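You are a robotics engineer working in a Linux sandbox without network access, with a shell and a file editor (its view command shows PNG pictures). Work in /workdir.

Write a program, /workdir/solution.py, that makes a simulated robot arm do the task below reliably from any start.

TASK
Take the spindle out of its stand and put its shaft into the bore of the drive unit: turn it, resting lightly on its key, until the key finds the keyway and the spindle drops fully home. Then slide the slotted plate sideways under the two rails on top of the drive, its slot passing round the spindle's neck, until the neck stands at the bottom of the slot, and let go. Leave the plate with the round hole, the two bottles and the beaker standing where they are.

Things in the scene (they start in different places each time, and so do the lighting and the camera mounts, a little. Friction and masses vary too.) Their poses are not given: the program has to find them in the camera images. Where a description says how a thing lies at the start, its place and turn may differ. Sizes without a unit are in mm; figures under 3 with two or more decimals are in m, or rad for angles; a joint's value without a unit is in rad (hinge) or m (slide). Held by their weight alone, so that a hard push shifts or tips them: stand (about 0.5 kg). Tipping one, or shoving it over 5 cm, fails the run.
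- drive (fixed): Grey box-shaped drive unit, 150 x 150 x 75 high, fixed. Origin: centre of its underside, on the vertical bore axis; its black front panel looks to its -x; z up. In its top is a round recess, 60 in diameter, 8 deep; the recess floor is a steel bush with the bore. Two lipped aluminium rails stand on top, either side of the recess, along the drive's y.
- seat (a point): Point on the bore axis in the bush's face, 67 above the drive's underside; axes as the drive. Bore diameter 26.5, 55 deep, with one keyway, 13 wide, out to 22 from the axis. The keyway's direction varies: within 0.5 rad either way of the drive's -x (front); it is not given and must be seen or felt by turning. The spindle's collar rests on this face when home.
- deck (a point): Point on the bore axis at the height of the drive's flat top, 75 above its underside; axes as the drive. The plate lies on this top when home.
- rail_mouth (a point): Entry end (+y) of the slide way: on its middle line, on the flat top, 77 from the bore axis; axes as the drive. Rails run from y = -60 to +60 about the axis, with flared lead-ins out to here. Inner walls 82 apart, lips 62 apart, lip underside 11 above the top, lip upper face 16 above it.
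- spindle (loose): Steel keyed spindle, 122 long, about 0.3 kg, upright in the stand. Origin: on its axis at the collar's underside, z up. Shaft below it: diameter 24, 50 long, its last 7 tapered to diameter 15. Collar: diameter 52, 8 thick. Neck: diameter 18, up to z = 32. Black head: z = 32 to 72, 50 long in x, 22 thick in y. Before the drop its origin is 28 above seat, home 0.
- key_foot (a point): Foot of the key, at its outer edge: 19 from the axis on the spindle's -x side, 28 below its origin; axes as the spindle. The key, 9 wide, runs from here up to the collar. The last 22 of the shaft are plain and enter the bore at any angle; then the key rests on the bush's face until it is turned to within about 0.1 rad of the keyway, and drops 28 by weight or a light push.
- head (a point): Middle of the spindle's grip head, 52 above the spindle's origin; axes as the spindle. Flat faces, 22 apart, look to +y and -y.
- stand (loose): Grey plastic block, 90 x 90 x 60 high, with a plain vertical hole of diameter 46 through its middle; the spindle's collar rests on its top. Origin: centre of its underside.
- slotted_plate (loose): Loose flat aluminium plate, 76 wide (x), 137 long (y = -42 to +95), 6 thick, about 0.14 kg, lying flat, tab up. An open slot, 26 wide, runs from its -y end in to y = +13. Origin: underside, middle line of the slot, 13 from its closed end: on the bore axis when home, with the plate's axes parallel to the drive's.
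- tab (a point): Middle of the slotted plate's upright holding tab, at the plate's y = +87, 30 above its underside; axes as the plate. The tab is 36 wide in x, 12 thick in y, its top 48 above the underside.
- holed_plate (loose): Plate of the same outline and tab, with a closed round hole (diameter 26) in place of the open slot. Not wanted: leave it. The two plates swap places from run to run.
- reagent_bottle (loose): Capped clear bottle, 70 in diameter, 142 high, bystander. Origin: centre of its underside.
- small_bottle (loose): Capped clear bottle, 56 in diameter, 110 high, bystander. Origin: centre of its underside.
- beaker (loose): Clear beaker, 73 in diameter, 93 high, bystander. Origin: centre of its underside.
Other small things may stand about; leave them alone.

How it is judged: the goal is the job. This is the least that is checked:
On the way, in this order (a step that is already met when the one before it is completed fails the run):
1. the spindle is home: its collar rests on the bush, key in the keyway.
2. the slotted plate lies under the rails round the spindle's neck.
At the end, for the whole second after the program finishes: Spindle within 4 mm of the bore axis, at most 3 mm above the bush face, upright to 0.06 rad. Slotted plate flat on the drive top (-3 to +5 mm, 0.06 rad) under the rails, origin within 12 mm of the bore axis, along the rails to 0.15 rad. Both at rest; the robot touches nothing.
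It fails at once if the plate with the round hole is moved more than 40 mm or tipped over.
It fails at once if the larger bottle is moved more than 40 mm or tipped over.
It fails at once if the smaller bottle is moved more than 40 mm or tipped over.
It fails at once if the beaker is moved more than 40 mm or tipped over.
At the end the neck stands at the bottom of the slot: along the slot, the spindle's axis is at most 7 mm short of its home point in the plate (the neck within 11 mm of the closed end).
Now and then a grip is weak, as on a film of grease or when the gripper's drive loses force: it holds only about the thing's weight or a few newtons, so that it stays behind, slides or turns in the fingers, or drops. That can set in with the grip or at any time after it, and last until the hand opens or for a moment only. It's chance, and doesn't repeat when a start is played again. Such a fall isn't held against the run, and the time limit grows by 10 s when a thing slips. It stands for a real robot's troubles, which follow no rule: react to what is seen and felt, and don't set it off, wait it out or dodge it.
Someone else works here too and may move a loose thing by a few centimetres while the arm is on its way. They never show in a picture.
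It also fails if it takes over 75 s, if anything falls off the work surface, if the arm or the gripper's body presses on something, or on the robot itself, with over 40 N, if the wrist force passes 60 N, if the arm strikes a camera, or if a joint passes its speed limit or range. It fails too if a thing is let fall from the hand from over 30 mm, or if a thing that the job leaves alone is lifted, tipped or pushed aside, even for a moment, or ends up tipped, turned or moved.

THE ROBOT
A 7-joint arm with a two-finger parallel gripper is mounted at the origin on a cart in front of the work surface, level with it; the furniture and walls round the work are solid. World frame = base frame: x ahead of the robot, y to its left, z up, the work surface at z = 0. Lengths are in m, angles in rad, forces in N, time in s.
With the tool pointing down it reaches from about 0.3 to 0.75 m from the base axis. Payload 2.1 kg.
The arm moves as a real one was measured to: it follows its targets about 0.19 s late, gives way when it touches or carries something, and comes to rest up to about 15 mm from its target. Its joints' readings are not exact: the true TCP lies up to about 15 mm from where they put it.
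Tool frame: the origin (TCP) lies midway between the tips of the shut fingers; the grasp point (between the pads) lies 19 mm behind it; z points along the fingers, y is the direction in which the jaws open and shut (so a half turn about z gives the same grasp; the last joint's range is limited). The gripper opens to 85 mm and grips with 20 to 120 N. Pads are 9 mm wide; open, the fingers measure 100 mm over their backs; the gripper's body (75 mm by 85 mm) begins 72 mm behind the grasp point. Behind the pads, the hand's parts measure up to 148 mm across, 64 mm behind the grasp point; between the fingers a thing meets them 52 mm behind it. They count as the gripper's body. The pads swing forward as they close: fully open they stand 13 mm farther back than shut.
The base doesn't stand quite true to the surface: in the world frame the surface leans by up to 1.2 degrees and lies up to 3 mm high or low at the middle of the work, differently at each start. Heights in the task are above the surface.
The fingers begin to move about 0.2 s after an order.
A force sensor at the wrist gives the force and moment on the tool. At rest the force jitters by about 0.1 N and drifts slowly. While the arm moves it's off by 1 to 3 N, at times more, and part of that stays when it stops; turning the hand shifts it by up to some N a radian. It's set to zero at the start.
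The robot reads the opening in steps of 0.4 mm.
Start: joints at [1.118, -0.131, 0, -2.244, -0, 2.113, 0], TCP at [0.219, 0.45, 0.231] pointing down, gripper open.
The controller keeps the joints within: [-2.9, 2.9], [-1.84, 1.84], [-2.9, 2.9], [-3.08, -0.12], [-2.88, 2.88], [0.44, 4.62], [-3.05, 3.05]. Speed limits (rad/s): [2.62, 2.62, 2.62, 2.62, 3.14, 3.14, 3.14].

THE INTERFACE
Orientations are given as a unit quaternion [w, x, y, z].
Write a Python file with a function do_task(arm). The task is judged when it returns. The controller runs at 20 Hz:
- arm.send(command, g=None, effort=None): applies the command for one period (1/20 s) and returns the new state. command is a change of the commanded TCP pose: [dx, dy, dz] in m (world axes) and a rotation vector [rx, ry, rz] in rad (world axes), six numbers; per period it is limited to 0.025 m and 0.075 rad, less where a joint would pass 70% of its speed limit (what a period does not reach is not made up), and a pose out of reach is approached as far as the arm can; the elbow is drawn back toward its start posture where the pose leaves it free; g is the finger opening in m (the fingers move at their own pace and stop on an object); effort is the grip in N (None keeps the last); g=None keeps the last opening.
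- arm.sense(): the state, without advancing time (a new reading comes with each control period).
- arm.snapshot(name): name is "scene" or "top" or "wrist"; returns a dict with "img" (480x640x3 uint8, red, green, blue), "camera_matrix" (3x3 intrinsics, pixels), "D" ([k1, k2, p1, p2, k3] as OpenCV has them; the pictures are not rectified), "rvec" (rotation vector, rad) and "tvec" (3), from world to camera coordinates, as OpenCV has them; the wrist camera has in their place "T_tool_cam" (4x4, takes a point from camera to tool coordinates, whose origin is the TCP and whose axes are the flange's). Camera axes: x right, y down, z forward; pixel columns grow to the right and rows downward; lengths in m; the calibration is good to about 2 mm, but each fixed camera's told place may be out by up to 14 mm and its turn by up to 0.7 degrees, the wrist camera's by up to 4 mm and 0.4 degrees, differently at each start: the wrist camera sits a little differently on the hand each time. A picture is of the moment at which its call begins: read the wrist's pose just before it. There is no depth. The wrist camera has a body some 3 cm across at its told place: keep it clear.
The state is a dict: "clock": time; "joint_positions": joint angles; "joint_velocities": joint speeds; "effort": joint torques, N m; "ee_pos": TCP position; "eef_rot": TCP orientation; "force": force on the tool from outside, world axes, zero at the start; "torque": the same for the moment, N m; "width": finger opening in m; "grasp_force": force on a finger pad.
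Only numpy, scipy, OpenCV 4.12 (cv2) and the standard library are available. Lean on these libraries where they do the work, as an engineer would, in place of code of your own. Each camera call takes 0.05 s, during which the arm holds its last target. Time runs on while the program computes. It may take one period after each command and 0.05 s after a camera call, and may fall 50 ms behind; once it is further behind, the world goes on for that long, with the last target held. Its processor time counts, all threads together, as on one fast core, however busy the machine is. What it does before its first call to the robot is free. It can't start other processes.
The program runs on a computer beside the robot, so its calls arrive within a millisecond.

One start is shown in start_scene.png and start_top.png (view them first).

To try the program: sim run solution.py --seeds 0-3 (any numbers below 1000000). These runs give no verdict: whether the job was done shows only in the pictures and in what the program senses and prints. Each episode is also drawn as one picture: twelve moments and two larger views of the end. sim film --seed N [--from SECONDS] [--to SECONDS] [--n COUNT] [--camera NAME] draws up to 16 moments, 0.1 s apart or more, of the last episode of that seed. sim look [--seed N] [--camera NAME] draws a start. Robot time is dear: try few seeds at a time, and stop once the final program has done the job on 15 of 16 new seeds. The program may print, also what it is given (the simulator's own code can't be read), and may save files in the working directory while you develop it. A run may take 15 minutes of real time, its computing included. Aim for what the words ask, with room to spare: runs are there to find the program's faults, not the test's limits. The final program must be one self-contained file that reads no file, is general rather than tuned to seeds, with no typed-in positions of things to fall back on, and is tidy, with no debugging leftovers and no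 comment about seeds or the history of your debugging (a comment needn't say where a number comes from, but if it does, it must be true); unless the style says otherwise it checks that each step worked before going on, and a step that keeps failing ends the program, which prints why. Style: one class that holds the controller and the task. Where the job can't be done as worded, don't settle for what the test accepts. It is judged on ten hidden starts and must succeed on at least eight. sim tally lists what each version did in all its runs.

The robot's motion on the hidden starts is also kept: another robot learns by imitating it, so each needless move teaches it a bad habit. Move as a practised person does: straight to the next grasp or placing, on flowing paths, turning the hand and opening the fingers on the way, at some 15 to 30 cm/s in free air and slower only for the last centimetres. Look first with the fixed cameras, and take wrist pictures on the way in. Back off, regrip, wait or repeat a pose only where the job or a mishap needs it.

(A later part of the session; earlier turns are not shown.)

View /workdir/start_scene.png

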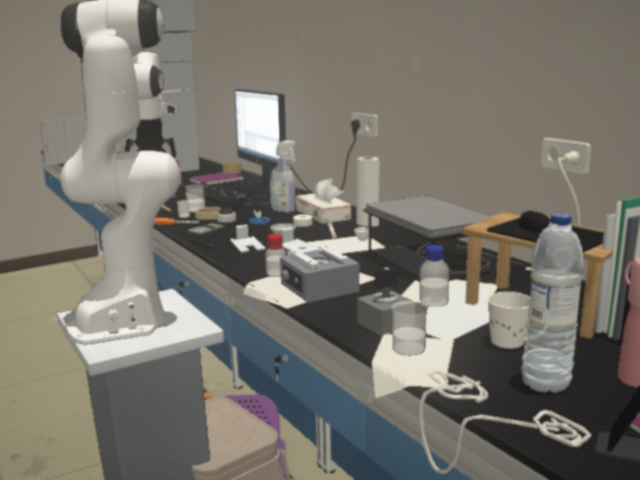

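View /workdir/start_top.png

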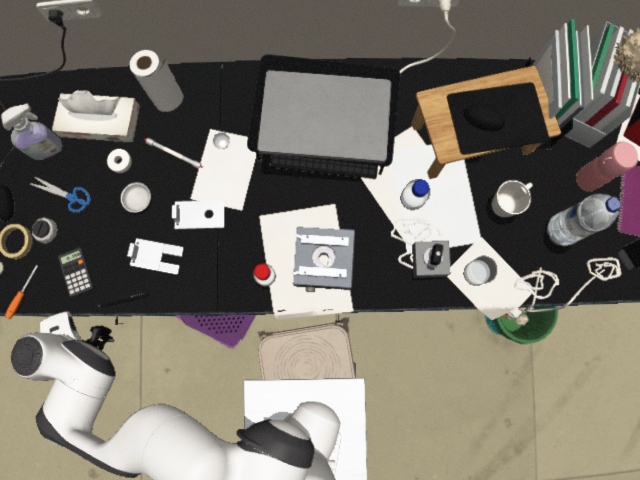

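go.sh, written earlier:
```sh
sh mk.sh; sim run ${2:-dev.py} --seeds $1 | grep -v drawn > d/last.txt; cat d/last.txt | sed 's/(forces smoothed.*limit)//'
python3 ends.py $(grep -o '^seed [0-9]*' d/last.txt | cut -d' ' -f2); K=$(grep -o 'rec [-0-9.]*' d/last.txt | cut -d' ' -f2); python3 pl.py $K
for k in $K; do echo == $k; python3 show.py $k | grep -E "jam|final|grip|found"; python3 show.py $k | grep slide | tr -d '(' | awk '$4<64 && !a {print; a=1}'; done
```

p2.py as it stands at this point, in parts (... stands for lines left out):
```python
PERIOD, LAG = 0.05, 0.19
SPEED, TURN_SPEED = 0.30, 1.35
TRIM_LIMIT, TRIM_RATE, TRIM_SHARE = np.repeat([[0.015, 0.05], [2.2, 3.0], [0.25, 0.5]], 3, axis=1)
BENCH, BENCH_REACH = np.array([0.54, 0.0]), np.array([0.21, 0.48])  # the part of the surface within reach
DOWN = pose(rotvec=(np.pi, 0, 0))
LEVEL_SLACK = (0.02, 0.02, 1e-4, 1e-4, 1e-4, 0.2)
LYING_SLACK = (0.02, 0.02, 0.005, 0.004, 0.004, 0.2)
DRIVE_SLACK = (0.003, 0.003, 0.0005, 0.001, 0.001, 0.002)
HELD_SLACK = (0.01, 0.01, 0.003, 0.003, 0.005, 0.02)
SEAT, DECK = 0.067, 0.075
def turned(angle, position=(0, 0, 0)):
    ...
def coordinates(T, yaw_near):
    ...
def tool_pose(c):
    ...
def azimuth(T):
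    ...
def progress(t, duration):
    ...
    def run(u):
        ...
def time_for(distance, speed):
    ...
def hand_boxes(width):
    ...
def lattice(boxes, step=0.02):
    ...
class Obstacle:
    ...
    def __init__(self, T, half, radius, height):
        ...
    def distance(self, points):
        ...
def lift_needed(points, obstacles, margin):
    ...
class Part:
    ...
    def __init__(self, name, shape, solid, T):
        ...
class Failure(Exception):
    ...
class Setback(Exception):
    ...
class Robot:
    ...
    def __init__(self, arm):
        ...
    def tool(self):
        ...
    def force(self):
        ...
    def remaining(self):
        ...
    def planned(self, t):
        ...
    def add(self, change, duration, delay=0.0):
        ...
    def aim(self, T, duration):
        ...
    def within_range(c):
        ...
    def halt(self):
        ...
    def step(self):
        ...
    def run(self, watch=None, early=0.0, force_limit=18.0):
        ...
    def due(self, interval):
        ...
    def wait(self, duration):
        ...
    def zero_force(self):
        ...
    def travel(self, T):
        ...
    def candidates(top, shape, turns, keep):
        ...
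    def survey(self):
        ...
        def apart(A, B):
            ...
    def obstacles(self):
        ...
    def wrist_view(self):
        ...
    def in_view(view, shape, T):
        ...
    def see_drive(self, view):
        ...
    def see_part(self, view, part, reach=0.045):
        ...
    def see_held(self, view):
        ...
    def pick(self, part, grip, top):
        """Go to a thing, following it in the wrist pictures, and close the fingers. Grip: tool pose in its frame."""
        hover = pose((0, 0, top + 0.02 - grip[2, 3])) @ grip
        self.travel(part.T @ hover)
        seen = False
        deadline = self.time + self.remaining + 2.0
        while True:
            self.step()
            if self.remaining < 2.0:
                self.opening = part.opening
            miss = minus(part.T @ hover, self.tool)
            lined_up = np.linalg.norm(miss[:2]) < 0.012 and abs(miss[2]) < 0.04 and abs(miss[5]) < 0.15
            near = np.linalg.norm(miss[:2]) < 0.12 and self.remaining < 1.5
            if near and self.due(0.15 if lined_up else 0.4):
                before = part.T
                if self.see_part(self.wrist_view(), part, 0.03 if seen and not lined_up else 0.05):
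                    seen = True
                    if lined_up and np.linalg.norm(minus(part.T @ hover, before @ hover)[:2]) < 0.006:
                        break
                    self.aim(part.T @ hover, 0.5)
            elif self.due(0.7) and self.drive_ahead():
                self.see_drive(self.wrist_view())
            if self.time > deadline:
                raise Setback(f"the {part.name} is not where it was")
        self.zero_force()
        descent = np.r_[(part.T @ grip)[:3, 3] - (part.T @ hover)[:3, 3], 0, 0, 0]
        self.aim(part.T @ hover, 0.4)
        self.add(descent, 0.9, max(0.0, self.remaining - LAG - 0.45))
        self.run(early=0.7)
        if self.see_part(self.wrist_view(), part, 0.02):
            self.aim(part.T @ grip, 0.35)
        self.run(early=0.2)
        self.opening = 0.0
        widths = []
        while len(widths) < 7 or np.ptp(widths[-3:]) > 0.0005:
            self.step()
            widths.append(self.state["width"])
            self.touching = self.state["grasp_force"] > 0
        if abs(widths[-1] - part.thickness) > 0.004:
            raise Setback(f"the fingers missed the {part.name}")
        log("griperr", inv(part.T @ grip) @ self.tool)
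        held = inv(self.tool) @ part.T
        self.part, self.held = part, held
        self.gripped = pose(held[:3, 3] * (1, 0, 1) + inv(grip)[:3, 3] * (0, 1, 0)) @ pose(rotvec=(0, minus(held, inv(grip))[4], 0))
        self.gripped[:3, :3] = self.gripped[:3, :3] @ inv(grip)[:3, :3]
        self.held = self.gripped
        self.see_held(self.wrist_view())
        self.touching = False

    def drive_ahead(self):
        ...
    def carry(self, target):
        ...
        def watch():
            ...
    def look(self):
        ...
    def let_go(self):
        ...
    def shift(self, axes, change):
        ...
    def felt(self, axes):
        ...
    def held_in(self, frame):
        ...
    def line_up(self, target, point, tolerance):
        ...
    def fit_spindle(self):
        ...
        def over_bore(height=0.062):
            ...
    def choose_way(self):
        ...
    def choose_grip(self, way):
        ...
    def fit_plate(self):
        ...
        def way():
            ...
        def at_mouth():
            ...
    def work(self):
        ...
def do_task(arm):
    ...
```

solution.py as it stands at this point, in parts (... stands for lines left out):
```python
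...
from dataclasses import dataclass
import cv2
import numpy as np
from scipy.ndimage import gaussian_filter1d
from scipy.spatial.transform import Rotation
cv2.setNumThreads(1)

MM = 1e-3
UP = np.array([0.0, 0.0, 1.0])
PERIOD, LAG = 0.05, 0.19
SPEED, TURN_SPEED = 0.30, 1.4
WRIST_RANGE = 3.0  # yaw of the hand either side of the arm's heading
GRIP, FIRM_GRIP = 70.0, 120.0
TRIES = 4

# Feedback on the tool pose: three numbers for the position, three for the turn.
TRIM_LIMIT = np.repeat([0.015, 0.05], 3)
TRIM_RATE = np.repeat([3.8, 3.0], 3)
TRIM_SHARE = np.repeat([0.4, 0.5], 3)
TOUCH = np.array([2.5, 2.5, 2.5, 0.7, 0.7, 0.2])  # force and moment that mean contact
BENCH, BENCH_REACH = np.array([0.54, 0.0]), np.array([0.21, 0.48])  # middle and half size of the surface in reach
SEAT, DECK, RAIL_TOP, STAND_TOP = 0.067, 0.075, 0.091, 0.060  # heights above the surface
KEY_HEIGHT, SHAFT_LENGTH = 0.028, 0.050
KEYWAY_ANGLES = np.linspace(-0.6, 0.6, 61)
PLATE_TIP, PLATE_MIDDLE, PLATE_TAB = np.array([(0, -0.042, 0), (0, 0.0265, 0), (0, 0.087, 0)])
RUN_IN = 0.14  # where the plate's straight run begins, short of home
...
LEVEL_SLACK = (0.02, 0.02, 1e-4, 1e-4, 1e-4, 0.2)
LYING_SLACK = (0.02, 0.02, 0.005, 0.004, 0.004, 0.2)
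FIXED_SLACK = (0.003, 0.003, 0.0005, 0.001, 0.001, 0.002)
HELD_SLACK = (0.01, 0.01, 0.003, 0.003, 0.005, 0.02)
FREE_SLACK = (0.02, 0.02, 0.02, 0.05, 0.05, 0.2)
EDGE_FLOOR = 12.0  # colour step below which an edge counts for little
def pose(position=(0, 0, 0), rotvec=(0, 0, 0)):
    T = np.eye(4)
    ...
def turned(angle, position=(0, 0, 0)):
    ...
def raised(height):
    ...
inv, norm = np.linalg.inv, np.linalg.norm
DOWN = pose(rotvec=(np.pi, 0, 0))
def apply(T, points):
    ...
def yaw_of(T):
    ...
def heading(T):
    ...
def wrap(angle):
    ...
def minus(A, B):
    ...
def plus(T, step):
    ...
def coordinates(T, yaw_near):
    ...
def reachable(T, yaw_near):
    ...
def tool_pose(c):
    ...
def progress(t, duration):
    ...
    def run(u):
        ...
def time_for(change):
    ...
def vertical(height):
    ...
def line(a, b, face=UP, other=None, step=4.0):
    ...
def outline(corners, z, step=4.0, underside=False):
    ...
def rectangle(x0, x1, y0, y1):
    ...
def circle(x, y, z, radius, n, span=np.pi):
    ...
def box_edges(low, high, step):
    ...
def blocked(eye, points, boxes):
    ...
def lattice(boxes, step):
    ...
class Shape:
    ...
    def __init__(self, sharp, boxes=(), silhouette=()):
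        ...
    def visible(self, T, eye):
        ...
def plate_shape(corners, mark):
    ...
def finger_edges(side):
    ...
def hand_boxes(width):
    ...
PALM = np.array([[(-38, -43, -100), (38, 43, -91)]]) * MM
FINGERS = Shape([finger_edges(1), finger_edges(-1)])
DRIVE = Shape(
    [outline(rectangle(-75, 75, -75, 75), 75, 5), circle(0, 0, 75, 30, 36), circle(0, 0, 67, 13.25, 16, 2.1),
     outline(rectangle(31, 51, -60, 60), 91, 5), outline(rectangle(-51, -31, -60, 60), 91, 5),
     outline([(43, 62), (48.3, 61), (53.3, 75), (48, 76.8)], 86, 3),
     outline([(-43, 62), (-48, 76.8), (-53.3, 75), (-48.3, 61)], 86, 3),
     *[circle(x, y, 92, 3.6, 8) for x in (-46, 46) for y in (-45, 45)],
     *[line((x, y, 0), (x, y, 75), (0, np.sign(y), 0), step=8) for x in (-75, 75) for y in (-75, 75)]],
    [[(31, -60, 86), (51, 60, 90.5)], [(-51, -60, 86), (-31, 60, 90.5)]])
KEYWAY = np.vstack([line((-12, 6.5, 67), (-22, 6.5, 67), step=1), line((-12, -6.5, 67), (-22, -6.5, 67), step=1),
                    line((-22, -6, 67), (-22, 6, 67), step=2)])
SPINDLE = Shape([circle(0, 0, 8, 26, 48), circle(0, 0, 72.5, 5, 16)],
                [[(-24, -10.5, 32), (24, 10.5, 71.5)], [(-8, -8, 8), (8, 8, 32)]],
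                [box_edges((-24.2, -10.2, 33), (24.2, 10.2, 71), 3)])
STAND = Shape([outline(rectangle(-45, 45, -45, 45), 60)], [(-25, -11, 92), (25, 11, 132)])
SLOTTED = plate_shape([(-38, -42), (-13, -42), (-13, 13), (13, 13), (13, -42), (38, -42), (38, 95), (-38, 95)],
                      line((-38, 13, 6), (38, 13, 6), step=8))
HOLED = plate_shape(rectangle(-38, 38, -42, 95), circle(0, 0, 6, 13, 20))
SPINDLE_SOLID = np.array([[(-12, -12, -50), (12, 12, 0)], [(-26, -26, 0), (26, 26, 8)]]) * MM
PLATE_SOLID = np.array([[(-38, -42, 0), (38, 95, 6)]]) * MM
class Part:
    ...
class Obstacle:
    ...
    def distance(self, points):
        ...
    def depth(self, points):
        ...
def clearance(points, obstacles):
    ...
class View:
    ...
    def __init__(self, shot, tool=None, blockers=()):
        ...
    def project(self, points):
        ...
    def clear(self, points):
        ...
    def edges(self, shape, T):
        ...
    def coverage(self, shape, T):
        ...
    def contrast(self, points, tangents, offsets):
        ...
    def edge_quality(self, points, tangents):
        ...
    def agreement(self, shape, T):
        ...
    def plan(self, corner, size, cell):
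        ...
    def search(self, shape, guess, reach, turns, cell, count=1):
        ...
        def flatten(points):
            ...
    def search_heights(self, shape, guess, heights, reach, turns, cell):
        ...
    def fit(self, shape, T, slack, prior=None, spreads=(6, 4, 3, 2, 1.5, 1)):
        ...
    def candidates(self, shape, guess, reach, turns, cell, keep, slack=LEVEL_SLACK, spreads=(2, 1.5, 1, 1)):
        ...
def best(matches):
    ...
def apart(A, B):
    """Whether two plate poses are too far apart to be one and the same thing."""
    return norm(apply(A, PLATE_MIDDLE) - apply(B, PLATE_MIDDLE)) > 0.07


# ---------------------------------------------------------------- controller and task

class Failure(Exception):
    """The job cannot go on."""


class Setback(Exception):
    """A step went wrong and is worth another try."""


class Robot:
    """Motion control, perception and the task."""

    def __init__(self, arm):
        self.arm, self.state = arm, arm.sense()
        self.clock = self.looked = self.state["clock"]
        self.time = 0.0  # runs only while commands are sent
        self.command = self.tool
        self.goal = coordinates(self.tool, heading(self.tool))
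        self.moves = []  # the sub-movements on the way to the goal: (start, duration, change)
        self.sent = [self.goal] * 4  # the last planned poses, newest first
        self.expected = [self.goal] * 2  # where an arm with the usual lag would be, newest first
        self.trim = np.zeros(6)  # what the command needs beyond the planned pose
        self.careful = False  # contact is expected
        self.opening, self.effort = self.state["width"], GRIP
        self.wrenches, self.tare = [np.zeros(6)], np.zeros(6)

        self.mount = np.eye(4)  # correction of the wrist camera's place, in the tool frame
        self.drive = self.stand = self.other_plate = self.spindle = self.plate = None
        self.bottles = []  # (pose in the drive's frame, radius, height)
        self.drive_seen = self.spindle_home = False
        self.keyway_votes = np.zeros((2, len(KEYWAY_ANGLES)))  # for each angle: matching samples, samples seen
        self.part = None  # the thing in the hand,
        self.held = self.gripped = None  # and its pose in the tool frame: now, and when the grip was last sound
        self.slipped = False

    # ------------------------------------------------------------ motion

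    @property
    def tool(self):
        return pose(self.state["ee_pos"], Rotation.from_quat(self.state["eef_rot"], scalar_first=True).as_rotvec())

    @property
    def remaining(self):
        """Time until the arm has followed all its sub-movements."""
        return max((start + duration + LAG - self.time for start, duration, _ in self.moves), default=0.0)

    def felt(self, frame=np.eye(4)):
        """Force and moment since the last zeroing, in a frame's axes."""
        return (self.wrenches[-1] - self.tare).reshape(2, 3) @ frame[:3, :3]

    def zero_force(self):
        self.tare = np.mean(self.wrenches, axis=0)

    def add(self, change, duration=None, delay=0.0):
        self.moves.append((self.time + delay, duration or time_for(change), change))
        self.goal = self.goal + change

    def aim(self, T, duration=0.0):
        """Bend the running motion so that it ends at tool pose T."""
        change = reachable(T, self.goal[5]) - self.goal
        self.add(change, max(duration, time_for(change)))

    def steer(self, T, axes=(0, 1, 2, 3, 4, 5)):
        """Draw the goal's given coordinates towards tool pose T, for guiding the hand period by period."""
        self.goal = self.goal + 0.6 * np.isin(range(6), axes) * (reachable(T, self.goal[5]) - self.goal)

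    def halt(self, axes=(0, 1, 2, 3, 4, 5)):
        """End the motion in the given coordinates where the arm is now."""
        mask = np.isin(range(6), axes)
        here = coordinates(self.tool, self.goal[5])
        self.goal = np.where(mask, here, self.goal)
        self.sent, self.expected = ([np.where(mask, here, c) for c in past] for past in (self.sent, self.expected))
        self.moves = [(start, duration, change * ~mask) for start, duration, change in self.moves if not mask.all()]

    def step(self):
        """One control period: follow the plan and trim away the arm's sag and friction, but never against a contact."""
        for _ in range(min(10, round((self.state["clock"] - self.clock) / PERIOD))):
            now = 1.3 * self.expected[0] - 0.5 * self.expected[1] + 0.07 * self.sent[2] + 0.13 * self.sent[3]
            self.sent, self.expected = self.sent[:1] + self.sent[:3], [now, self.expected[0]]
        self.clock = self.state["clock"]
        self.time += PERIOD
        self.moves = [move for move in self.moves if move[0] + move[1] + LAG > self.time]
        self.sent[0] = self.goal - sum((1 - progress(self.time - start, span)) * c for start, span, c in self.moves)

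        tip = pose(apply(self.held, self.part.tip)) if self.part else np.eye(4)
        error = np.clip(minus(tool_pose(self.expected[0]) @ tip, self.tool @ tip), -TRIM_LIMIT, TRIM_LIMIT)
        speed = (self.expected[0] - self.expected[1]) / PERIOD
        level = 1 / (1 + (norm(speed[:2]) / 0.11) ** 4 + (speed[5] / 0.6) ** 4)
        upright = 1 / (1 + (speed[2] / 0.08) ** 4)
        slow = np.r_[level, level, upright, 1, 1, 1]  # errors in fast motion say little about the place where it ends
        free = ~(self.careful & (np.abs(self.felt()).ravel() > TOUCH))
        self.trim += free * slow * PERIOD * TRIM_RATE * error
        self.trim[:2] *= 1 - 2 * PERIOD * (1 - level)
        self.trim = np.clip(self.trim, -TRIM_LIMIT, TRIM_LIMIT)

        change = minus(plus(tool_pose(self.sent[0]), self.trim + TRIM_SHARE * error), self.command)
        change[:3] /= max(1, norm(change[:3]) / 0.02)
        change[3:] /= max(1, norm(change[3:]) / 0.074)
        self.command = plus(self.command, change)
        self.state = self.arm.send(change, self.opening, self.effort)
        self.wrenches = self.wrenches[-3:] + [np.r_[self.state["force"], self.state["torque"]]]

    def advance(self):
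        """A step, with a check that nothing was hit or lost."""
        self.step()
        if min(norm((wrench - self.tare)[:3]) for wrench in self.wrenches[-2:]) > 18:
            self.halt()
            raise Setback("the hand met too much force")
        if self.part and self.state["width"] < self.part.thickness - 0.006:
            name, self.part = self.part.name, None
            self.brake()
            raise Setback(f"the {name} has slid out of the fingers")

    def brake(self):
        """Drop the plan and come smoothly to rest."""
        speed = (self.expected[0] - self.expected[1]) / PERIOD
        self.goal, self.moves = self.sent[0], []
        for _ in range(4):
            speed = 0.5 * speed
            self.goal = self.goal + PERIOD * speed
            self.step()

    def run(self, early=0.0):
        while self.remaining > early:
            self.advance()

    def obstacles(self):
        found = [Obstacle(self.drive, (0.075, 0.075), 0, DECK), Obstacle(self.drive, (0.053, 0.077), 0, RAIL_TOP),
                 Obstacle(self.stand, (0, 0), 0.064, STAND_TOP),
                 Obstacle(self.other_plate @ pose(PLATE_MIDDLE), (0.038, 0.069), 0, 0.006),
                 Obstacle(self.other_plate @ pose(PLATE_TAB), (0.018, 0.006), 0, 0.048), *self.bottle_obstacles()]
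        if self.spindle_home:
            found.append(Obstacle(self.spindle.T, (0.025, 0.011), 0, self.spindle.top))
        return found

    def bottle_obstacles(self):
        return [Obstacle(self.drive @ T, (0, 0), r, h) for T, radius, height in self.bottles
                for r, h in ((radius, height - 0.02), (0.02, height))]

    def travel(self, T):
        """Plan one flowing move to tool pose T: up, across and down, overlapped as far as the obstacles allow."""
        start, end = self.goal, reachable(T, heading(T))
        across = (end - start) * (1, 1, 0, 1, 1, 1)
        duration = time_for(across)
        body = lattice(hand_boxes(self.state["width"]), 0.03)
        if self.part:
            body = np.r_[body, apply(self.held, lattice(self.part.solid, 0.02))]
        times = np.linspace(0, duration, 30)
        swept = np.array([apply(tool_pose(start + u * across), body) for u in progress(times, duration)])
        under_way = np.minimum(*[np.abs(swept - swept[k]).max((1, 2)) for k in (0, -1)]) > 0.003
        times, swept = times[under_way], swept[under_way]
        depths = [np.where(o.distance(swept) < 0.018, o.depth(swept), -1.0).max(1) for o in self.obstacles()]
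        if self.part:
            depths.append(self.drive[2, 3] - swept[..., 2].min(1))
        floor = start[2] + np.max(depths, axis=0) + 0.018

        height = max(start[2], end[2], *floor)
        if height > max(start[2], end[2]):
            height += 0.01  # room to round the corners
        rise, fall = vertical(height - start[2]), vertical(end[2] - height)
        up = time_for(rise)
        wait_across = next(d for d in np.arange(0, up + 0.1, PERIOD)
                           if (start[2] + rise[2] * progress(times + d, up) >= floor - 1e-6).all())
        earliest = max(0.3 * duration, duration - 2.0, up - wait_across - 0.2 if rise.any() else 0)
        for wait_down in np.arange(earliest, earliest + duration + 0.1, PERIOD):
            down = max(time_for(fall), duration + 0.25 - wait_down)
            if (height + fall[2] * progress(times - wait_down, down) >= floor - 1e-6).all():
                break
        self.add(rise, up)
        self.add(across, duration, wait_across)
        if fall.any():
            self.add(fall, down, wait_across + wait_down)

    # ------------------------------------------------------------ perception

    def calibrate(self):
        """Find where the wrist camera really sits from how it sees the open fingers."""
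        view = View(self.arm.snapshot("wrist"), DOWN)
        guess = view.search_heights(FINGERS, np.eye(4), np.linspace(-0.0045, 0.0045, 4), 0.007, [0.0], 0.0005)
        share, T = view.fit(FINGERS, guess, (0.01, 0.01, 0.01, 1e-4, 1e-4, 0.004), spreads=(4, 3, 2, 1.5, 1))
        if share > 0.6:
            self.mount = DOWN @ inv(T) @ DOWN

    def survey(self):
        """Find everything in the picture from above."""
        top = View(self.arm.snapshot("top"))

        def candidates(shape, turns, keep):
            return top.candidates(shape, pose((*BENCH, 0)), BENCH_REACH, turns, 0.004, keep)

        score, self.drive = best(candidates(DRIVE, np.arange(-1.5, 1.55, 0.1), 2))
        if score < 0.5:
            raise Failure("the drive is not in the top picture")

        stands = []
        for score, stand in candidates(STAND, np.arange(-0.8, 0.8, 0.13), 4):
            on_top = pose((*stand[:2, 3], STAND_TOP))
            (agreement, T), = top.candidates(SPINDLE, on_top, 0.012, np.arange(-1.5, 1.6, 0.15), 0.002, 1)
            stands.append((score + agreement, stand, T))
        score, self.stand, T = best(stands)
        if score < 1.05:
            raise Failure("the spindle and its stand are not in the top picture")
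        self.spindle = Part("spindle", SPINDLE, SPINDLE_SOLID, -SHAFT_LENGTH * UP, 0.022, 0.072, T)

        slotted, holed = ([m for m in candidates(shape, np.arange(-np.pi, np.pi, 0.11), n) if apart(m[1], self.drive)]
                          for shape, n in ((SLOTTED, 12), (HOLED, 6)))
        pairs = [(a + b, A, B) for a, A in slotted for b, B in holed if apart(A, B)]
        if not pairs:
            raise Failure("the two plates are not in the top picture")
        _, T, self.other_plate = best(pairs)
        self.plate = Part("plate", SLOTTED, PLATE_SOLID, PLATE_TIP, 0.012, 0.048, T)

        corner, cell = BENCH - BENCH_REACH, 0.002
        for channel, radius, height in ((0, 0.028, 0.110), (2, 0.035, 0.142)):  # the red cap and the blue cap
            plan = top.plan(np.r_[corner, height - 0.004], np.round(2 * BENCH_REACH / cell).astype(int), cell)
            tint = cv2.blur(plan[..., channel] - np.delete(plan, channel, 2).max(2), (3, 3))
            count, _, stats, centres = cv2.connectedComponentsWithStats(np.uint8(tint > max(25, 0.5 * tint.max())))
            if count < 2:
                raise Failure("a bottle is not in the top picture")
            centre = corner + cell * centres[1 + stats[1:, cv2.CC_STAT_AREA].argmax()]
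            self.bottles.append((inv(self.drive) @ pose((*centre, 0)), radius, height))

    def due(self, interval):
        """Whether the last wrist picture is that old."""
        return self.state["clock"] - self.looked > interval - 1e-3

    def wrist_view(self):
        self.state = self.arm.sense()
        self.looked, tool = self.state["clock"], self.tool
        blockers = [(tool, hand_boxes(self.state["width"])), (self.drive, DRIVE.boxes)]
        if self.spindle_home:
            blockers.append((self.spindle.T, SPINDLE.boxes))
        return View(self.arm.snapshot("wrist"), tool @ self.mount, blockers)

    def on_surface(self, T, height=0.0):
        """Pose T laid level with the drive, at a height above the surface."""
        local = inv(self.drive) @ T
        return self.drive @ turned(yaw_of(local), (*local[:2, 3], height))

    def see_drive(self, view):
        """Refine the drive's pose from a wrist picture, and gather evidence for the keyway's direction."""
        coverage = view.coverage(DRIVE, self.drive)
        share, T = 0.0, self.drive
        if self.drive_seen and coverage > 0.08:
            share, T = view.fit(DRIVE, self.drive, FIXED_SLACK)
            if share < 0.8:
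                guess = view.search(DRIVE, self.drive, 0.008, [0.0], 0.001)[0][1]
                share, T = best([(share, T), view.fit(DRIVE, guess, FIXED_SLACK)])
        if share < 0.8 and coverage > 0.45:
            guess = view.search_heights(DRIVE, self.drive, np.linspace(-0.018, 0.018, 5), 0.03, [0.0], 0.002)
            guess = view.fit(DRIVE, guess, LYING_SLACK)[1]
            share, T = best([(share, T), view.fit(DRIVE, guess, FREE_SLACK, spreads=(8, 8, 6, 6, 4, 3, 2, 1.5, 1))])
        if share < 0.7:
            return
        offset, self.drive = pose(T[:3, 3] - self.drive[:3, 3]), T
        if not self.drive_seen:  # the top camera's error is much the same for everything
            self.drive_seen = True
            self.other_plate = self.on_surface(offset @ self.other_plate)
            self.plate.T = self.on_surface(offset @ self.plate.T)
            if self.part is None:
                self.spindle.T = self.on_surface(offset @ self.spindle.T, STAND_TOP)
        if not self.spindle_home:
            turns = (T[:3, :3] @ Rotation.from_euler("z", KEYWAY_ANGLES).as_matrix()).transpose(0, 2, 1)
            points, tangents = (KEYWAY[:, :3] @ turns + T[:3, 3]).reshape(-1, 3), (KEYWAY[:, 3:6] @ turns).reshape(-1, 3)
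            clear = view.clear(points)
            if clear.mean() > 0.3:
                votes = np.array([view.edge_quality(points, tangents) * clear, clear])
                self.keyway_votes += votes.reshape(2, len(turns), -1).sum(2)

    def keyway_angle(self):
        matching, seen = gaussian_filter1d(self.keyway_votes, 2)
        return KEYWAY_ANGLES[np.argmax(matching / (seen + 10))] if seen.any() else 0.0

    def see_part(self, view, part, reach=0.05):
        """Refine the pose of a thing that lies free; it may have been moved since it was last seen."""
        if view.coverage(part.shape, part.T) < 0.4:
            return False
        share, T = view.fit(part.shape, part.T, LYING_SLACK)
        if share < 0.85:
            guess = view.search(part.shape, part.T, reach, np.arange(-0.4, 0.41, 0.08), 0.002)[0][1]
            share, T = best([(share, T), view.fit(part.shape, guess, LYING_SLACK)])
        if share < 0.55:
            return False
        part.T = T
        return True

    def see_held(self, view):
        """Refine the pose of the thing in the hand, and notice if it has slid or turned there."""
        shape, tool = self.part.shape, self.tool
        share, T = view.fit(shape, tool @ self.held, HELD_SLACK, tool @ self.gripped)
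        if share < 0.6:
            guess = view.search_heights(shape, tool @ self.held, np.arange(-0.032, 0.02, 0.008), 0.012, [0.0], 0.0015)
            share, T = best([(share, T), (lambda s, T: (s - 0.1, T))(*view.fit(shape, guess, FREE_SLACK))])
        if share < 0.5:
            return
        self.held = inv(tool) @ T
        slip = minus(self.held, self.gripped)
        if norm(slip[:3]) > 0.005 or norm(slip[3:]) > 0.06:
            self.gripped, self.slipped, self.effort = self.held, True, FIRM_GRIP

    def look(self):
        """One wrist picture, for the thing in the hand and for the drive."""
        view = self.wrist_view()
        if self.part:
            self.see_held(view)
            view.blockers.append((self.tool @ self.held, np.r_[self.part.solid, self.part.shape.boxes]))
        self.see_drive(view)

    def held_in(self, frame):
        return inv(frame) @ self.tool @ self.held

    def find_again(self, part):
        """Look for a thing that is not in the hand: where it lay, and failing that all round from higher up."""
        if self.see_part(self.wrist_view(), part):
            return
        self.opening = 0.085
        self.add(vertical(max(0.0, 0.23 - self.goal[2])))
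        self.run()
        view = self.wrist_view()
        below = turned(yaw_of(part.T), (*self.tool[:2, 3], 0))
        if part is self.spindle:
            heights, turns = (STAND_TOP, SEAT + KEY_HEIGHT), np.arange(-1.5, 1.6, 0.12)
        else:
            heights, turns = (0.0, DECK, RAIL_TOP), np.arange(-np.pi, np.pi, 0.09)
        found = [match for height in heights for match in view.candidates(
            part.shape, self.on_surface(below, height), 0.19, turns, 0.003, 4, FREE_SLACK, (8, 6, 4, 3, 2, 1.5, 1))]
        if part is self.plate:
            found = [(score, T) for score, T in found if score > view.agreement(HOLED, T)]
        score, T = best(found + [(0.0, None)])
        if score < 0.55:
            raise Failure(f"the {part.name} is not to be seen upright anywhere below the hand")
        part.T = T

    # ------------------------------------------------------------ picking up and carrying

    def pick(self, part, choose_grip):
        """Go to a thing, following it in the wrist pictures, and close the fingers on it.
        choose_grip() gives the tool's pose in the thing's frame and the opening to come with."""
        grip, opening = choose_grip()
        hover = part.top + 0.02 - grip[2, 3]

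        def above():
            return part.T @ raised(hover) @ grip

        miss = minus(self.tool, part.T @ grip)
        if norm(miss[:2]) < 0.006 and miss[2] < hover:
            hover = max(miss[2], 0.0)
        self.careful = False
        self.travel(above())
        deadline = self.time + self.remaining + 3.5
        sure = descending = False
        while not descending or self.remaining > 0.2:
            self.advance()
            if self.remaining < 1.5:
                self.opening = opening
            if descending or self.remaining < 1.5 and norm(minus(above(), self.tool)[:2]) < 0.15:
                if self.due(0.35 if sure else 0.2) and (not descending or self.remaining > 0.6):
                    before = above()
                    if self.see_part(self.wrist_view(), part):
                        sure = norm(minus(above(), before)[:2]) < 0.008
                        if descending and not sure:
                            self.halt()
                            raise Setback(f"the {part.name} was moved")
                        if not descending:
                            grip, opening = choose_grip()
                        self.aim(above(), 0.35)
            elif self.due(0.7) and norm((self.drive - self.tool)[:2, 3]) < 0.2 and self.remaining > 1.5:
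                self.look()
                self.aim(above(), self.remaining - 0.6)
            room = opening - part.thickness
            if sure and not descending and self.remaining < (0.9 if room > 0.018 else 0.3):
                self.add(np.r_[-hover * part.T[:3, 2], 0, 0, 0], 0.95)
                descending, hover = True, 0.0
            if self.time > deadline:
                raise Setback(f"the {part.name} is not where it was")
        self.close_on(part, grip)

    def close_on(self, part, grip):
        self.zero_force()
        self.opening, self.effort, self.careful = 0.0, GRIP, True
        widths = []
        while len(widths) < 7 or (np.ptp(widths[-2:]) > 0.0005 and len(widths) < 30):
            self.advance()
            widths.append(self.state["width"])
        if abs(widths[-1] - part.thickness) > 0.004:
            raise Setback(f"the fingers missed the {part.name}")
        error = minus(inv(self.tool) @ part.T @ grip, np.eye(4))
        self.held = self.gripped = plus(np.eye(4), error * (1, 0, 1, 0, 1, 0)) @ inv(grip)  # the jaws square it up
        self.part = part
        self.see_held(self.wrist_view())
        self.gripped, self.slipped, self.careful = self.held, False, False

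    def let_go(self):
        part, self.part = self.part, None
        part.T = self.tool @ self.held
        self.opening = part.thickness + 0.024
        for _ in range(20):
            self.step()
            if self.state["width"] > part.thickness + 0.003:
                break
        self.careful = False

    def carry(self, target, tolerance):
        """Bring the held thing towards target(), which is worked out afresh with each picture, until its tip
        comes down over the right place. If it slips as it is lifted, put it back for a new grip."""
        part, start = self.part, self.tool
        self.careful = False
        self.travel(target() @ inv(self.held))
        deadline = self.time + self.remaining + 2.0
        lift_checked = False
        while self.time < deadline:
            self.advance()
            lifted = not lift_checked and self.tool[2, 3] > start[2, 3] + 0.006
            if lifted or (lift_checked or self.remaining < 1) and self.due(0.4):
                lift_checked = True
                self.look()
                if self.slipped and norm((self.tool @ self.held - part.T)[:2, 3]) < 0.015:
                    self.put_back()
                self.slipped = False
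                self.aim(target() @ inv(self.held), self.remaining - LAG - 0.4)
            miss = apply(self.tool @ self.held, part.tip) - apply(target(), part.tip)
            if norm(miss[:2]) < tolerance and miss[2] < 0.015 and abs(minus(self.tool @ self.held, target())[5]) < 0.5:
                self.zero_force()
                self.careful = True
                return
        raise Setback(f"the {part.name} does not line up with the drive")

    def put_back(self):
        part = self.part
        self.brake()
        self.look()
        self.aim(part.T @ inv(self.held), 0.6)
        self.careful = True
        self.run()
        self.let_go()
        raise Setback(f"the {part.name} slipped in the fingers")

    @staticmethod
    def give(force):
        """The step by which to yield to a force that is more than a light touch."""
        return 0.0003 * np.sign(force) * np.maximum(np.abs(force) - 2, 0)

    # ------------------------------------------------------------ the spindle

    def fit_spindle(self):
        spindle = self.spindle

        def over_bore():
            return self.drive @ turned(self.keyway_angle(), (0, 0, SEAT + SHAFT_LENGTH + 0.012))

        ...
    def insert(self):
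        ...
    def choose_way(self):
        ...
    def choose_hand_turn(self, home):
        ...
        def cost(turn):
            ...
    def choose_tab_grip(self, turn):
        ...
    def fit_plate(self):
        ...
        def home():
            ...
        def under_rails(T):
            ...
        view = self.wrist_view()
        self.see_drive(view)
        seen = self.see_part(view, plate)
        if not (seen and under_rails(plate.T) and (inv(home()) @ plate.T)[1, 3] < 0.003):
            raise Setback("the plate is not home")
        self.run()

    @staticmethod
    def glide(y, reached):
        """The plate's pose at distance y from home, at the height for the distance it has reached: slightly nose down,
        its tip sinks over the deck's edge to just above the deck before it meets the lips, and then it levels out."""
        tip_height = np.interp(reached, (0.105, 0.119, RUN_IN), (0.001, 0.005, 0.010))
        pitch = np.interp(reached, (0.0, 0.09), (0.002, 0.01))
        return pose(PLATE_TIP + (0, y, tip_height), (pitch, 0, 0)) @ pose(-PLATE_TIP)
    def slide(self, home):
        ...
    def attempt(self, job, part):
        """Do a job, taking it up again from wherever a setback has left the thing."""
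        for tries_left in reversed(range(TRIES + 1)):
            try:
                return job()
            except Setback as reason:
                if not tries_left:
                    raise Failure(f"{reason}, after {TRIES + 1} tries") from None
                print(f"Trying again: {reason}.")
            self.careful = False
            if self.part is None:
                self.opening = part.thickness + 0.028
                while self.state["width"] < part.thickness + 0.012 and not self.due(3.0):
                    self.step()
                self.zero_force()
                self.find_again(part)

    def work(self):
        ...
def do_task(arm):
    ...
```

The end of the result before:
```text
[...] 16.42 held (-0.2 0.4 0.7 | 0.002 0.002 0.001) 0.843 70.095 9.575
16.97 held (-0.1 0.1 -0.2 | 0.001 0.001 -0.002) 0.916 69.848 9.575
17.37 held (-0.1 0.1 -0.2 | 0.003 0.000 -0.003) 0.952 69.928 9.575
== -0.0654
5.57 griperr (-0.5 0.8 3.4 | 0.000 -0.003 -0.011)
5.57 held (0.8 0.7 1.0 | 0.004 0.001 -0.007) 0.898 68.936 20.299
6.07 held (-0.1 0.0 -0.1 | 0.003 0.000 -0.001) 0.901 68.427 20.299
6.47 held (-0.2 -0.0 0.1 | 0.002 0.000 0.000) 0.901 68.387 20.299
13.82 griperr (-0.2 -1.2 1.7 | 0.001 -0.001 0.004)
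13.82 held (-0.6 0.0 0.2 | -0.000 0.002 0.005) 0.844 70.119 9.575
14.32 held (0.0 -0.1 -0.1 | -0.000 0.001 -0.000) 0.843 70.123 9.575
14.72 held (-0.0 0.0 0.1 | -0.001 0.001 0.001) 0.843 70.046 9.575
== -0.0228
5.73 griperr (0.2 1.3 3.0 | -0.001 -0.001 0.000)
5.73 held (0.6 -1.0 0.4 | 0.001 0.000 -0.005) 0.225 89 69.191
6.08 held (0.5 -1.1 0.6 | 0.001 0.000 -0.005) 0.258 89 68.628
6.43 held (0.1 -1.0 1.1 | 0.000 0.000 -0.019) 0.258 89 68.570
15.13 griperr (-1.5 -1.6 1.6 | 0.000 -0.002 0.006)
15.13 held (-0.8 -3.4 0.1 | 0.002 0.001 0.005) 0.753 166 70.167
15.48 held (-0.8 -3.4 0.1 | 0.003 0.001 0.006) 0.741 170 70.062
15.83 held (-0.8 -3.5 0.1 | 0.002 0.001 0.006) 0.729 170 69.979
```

```bash
cd /workdir && python3 - <<'E'
exec(open('ed.py').read())
sub("GRIP, FIRM_GRIP = 70.0, 120.0\n","GRIP, FIRM_GRIP, WEAK_GRIP = 70.0, 120.0, 25.0\n")
sub("TRIES = 4\n","TRIES = 5\n")
sub("range(TRIES + 1)","range(TRIES)")
sub("after {TRIES + 1} tries","after {TRIES} tries")
sub("reach=0.05):","reach=0.055):")
sub('''            share, T = best([(share, T), (lambda s, T: (s - 0.1, T))(*view.fit(shape, guess, FREE_SLACK))])
''','''            free_share, free_T = view.fit(shape, guess, FREE_SLACK)
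            if free_share > share + 0.1:
                share, T = free_share, free_T
''')
sub('''        if share < 0.5:
            return
        self.held''','''        if share < 0.55:
            return
        self.held''')
sub('''                self.add(np.r_[-hover * part.T[:3, 2], 0, 0, 0], 0.95)
''','''                self.add(np.r_[-hover * part.T[:3, 2], 0, 0, 0], np.interp(hover, (0, 0.03), (0.3, 0.95)))
''')
rep("        log(\"griperr\"","    def let_go",'''        if self.state["grasp_force"] < WEAK_GRIP:
            raise Setback(f"the grip on the {part.name} is weak")
        log("griperr", inv(part.T @ grip) @ self.tool)
        error = minus(inv(self.tool) @ part.T @ grip, np.eye(4))
        self.part = part
        self.held = self.gripped = plus(np.eye(4), error * (1, 0, 1, 0, 1, 0)) @ inv(grip)  # the jaws square it up
        view = self.wrist_view()
        for _ in range(2):
            self.see_held(view)
            self.gripped = self.held
        part.T = self.tool @ self.held
        self.effort, self.slipped, self.careful = GRIP, False, False

''')
sub('''        while len(widths) < 7 or (np.ptp(widths[-2:]) > 0.0005 and len(widths) < 30):
''','''        while len(widths) < 7 or (np.ptp(widths[-2:]) > 0.0005 and len(widths) < 30):
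''')
rep('''            lifted = not lift_checked''','''                self.slipped = False
                self.aim''','''            lifted = not lift_checked and self.tool[2, 3] > start[2, 3] + 0.006
            weak = self.state["grasp_force"] < WEAK_GRIP
            if lifted or (lift_checked or self.remaining < 1) and self.due(0.2 if weak else 0.4):
                lift_checked = True
                self.look()
                gone = (self.tool @ self.held - part.T)[:3, 3]
                if (self.slipped or weak) and norm(gone[:2]) < 0.01 and gone[2] < 0.04:
                    self.put_back()
''')
rep("    def put_back","    @staticmethod\n    def give",'''    def put_back(self):
        """Set the held thing down where it came from, and let go."""
        part = self.part
        self.brake()
        self.look()
        if (self.tool @ self.held - part.T)[2, 3] > 0.005:
            self.travel(raised(0.006) @ part.T @ inv(self.held))
            self.run(early=0.1)
            self.zero_force()
            self.careful = True
            self.add(vertical(-0.01), 0.6)
            while self.remaining > 0 and self.felt()[0, 2] < 2:
                self.advance()
            self.halt()
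        self.let_go()
        raise Setback(f"the {part.name} slipped in the fingers")

''')
save()
E
cat > inj.py <<'E'

_PLAN={'-0.0396':('plate',.002,2.5,20,'weak'),'-0.0423':('spindle',.002,2.5,20,'weak'),'-0.0127':('spindle',.0,.15,.0222,'open'),'-0.0137':('plate',.3,2.5,20,'weak')}
_send=_Arm.send;_st={}
def _s(s,c,g=None,e=None):
    b=_R[0];name,h,dur,w,kind=_PLAN['%.4f'%_P[1][2]['tvec'][0]];t=_cur[0]['clock']
    if b.part and b.part.name==name and 't' not in _st:
        _st.setdefault('z',_cur[0]['ee_pos'][2])
        if _cur[0]['ee_pos'][2]-_st['z']>h: _st['t']=t;print('inject',t)
    if 't' in _st and g>0: _st['off']=1
    if 't' in _st and t<_st['t']+dur-.01 and 'off' not in _st:
        if kind=='open': g=max(g,w)
        else: e=w
    return _send(s,c,g,e)
_Arm.send=_s
E
cat main.py rec.py inj.py > devi.py; sh go.sh 10,11,13 devi.py
```

```text
seed 10: ran (20.81 s, 0.46 s of it while the program computed)
  peaks : {'wrist_N': 5.22, 'joint_speed': 0.41}
  printed:
    inject 13.7583
    Done: the spindle is home and the plate is round its neck.
    rec -0.0396 t=19.5
seed 11: ran (19.62 s, 0.47 s of it while the program computed)
  peaks : {'wrist_N': 4.59, 'joint_speed': 0.51}
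  printed:
    inject 5.5667
    Done: the spindle is home and the plate is round its neck.
    rec -0.0423 t=18.3
seed 13: ran (27.79 s, 1.09 s of it while the program computed)
  peaks : {'wrist_N': 6.83, 'joint_speed': 0.5}; upsets: ['slotted_plate was moved 32 mm at 19.0 s']
  printed:
    inject 5.5917
    Trying again: the spindle slipped in the fingers.
    Trying again: the spindle slipped in the fingers.
    Done: the spindle is home and the plate is round its neck.
    rec -0.0127 t=26.5
3 run
== -0.0396
4.81 griperr (1.5 0.9 3.3 | -0.003 -0.001 -0.003)
9.26 grip 0.000 0.000
13.31 griperr (0.5 2.4 0.7 | -0.001 0.003 -0.005)
19.36 final (1.0 -3.7 -1.3 | -0.000 -0.006 -0.010) True
16.71 slide 1.8 62.7 -0.3 | 0.017 -0.009 -0.011) [-1.26  1.21  1.03] [0.07 0.01 0.01] [0. 0. 0.] 0.000
== -0.0423
5.12 griperr (2.1 1.8 1.9 | 0.003 -0.003 -0.014)
9.67 grip 0.000 0.000
12.57 griperr (-0.0 -3.3 1.0 | 0.001 -0.000 0.001)
18.17 final (0.2 -5.0 -0.6 | -0.003 -0.005 0.005) True
15.42 slide 2.0 63.7 3.6 | -0.005 -0.000 0.006) [-0.23 -0.08  0.32] [-0.02  0.03  0.01] [0. 0. 0.] 0.000
== -0.0127
5.39 griperr (3.3 -0.5 3.8 | 0.002 -0.008 0.002)
9.29 griperr (-0.2 -0.3 -0.1 | -0.002 -0.002 -0.000)
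13.34 griperr (-0.3 0.0 -1.0 | 0.002 0.002 0.003)
17.69 grip 0.000 0.000
21.24 griperr (2.8 0.6 0.7 | 0.007 0.008 -0.003)
26.34 final (-0.3 -5.2 -0.8 | -0.004 -0.012 0.002) True
23.69 slide 0.9 63.9 1.7 | 0.002 -0.009 -0.000) [0.12 0.38 1.18] [ 0.05  0.04 -0.  ] [0. 0. 0.] 0.000
```

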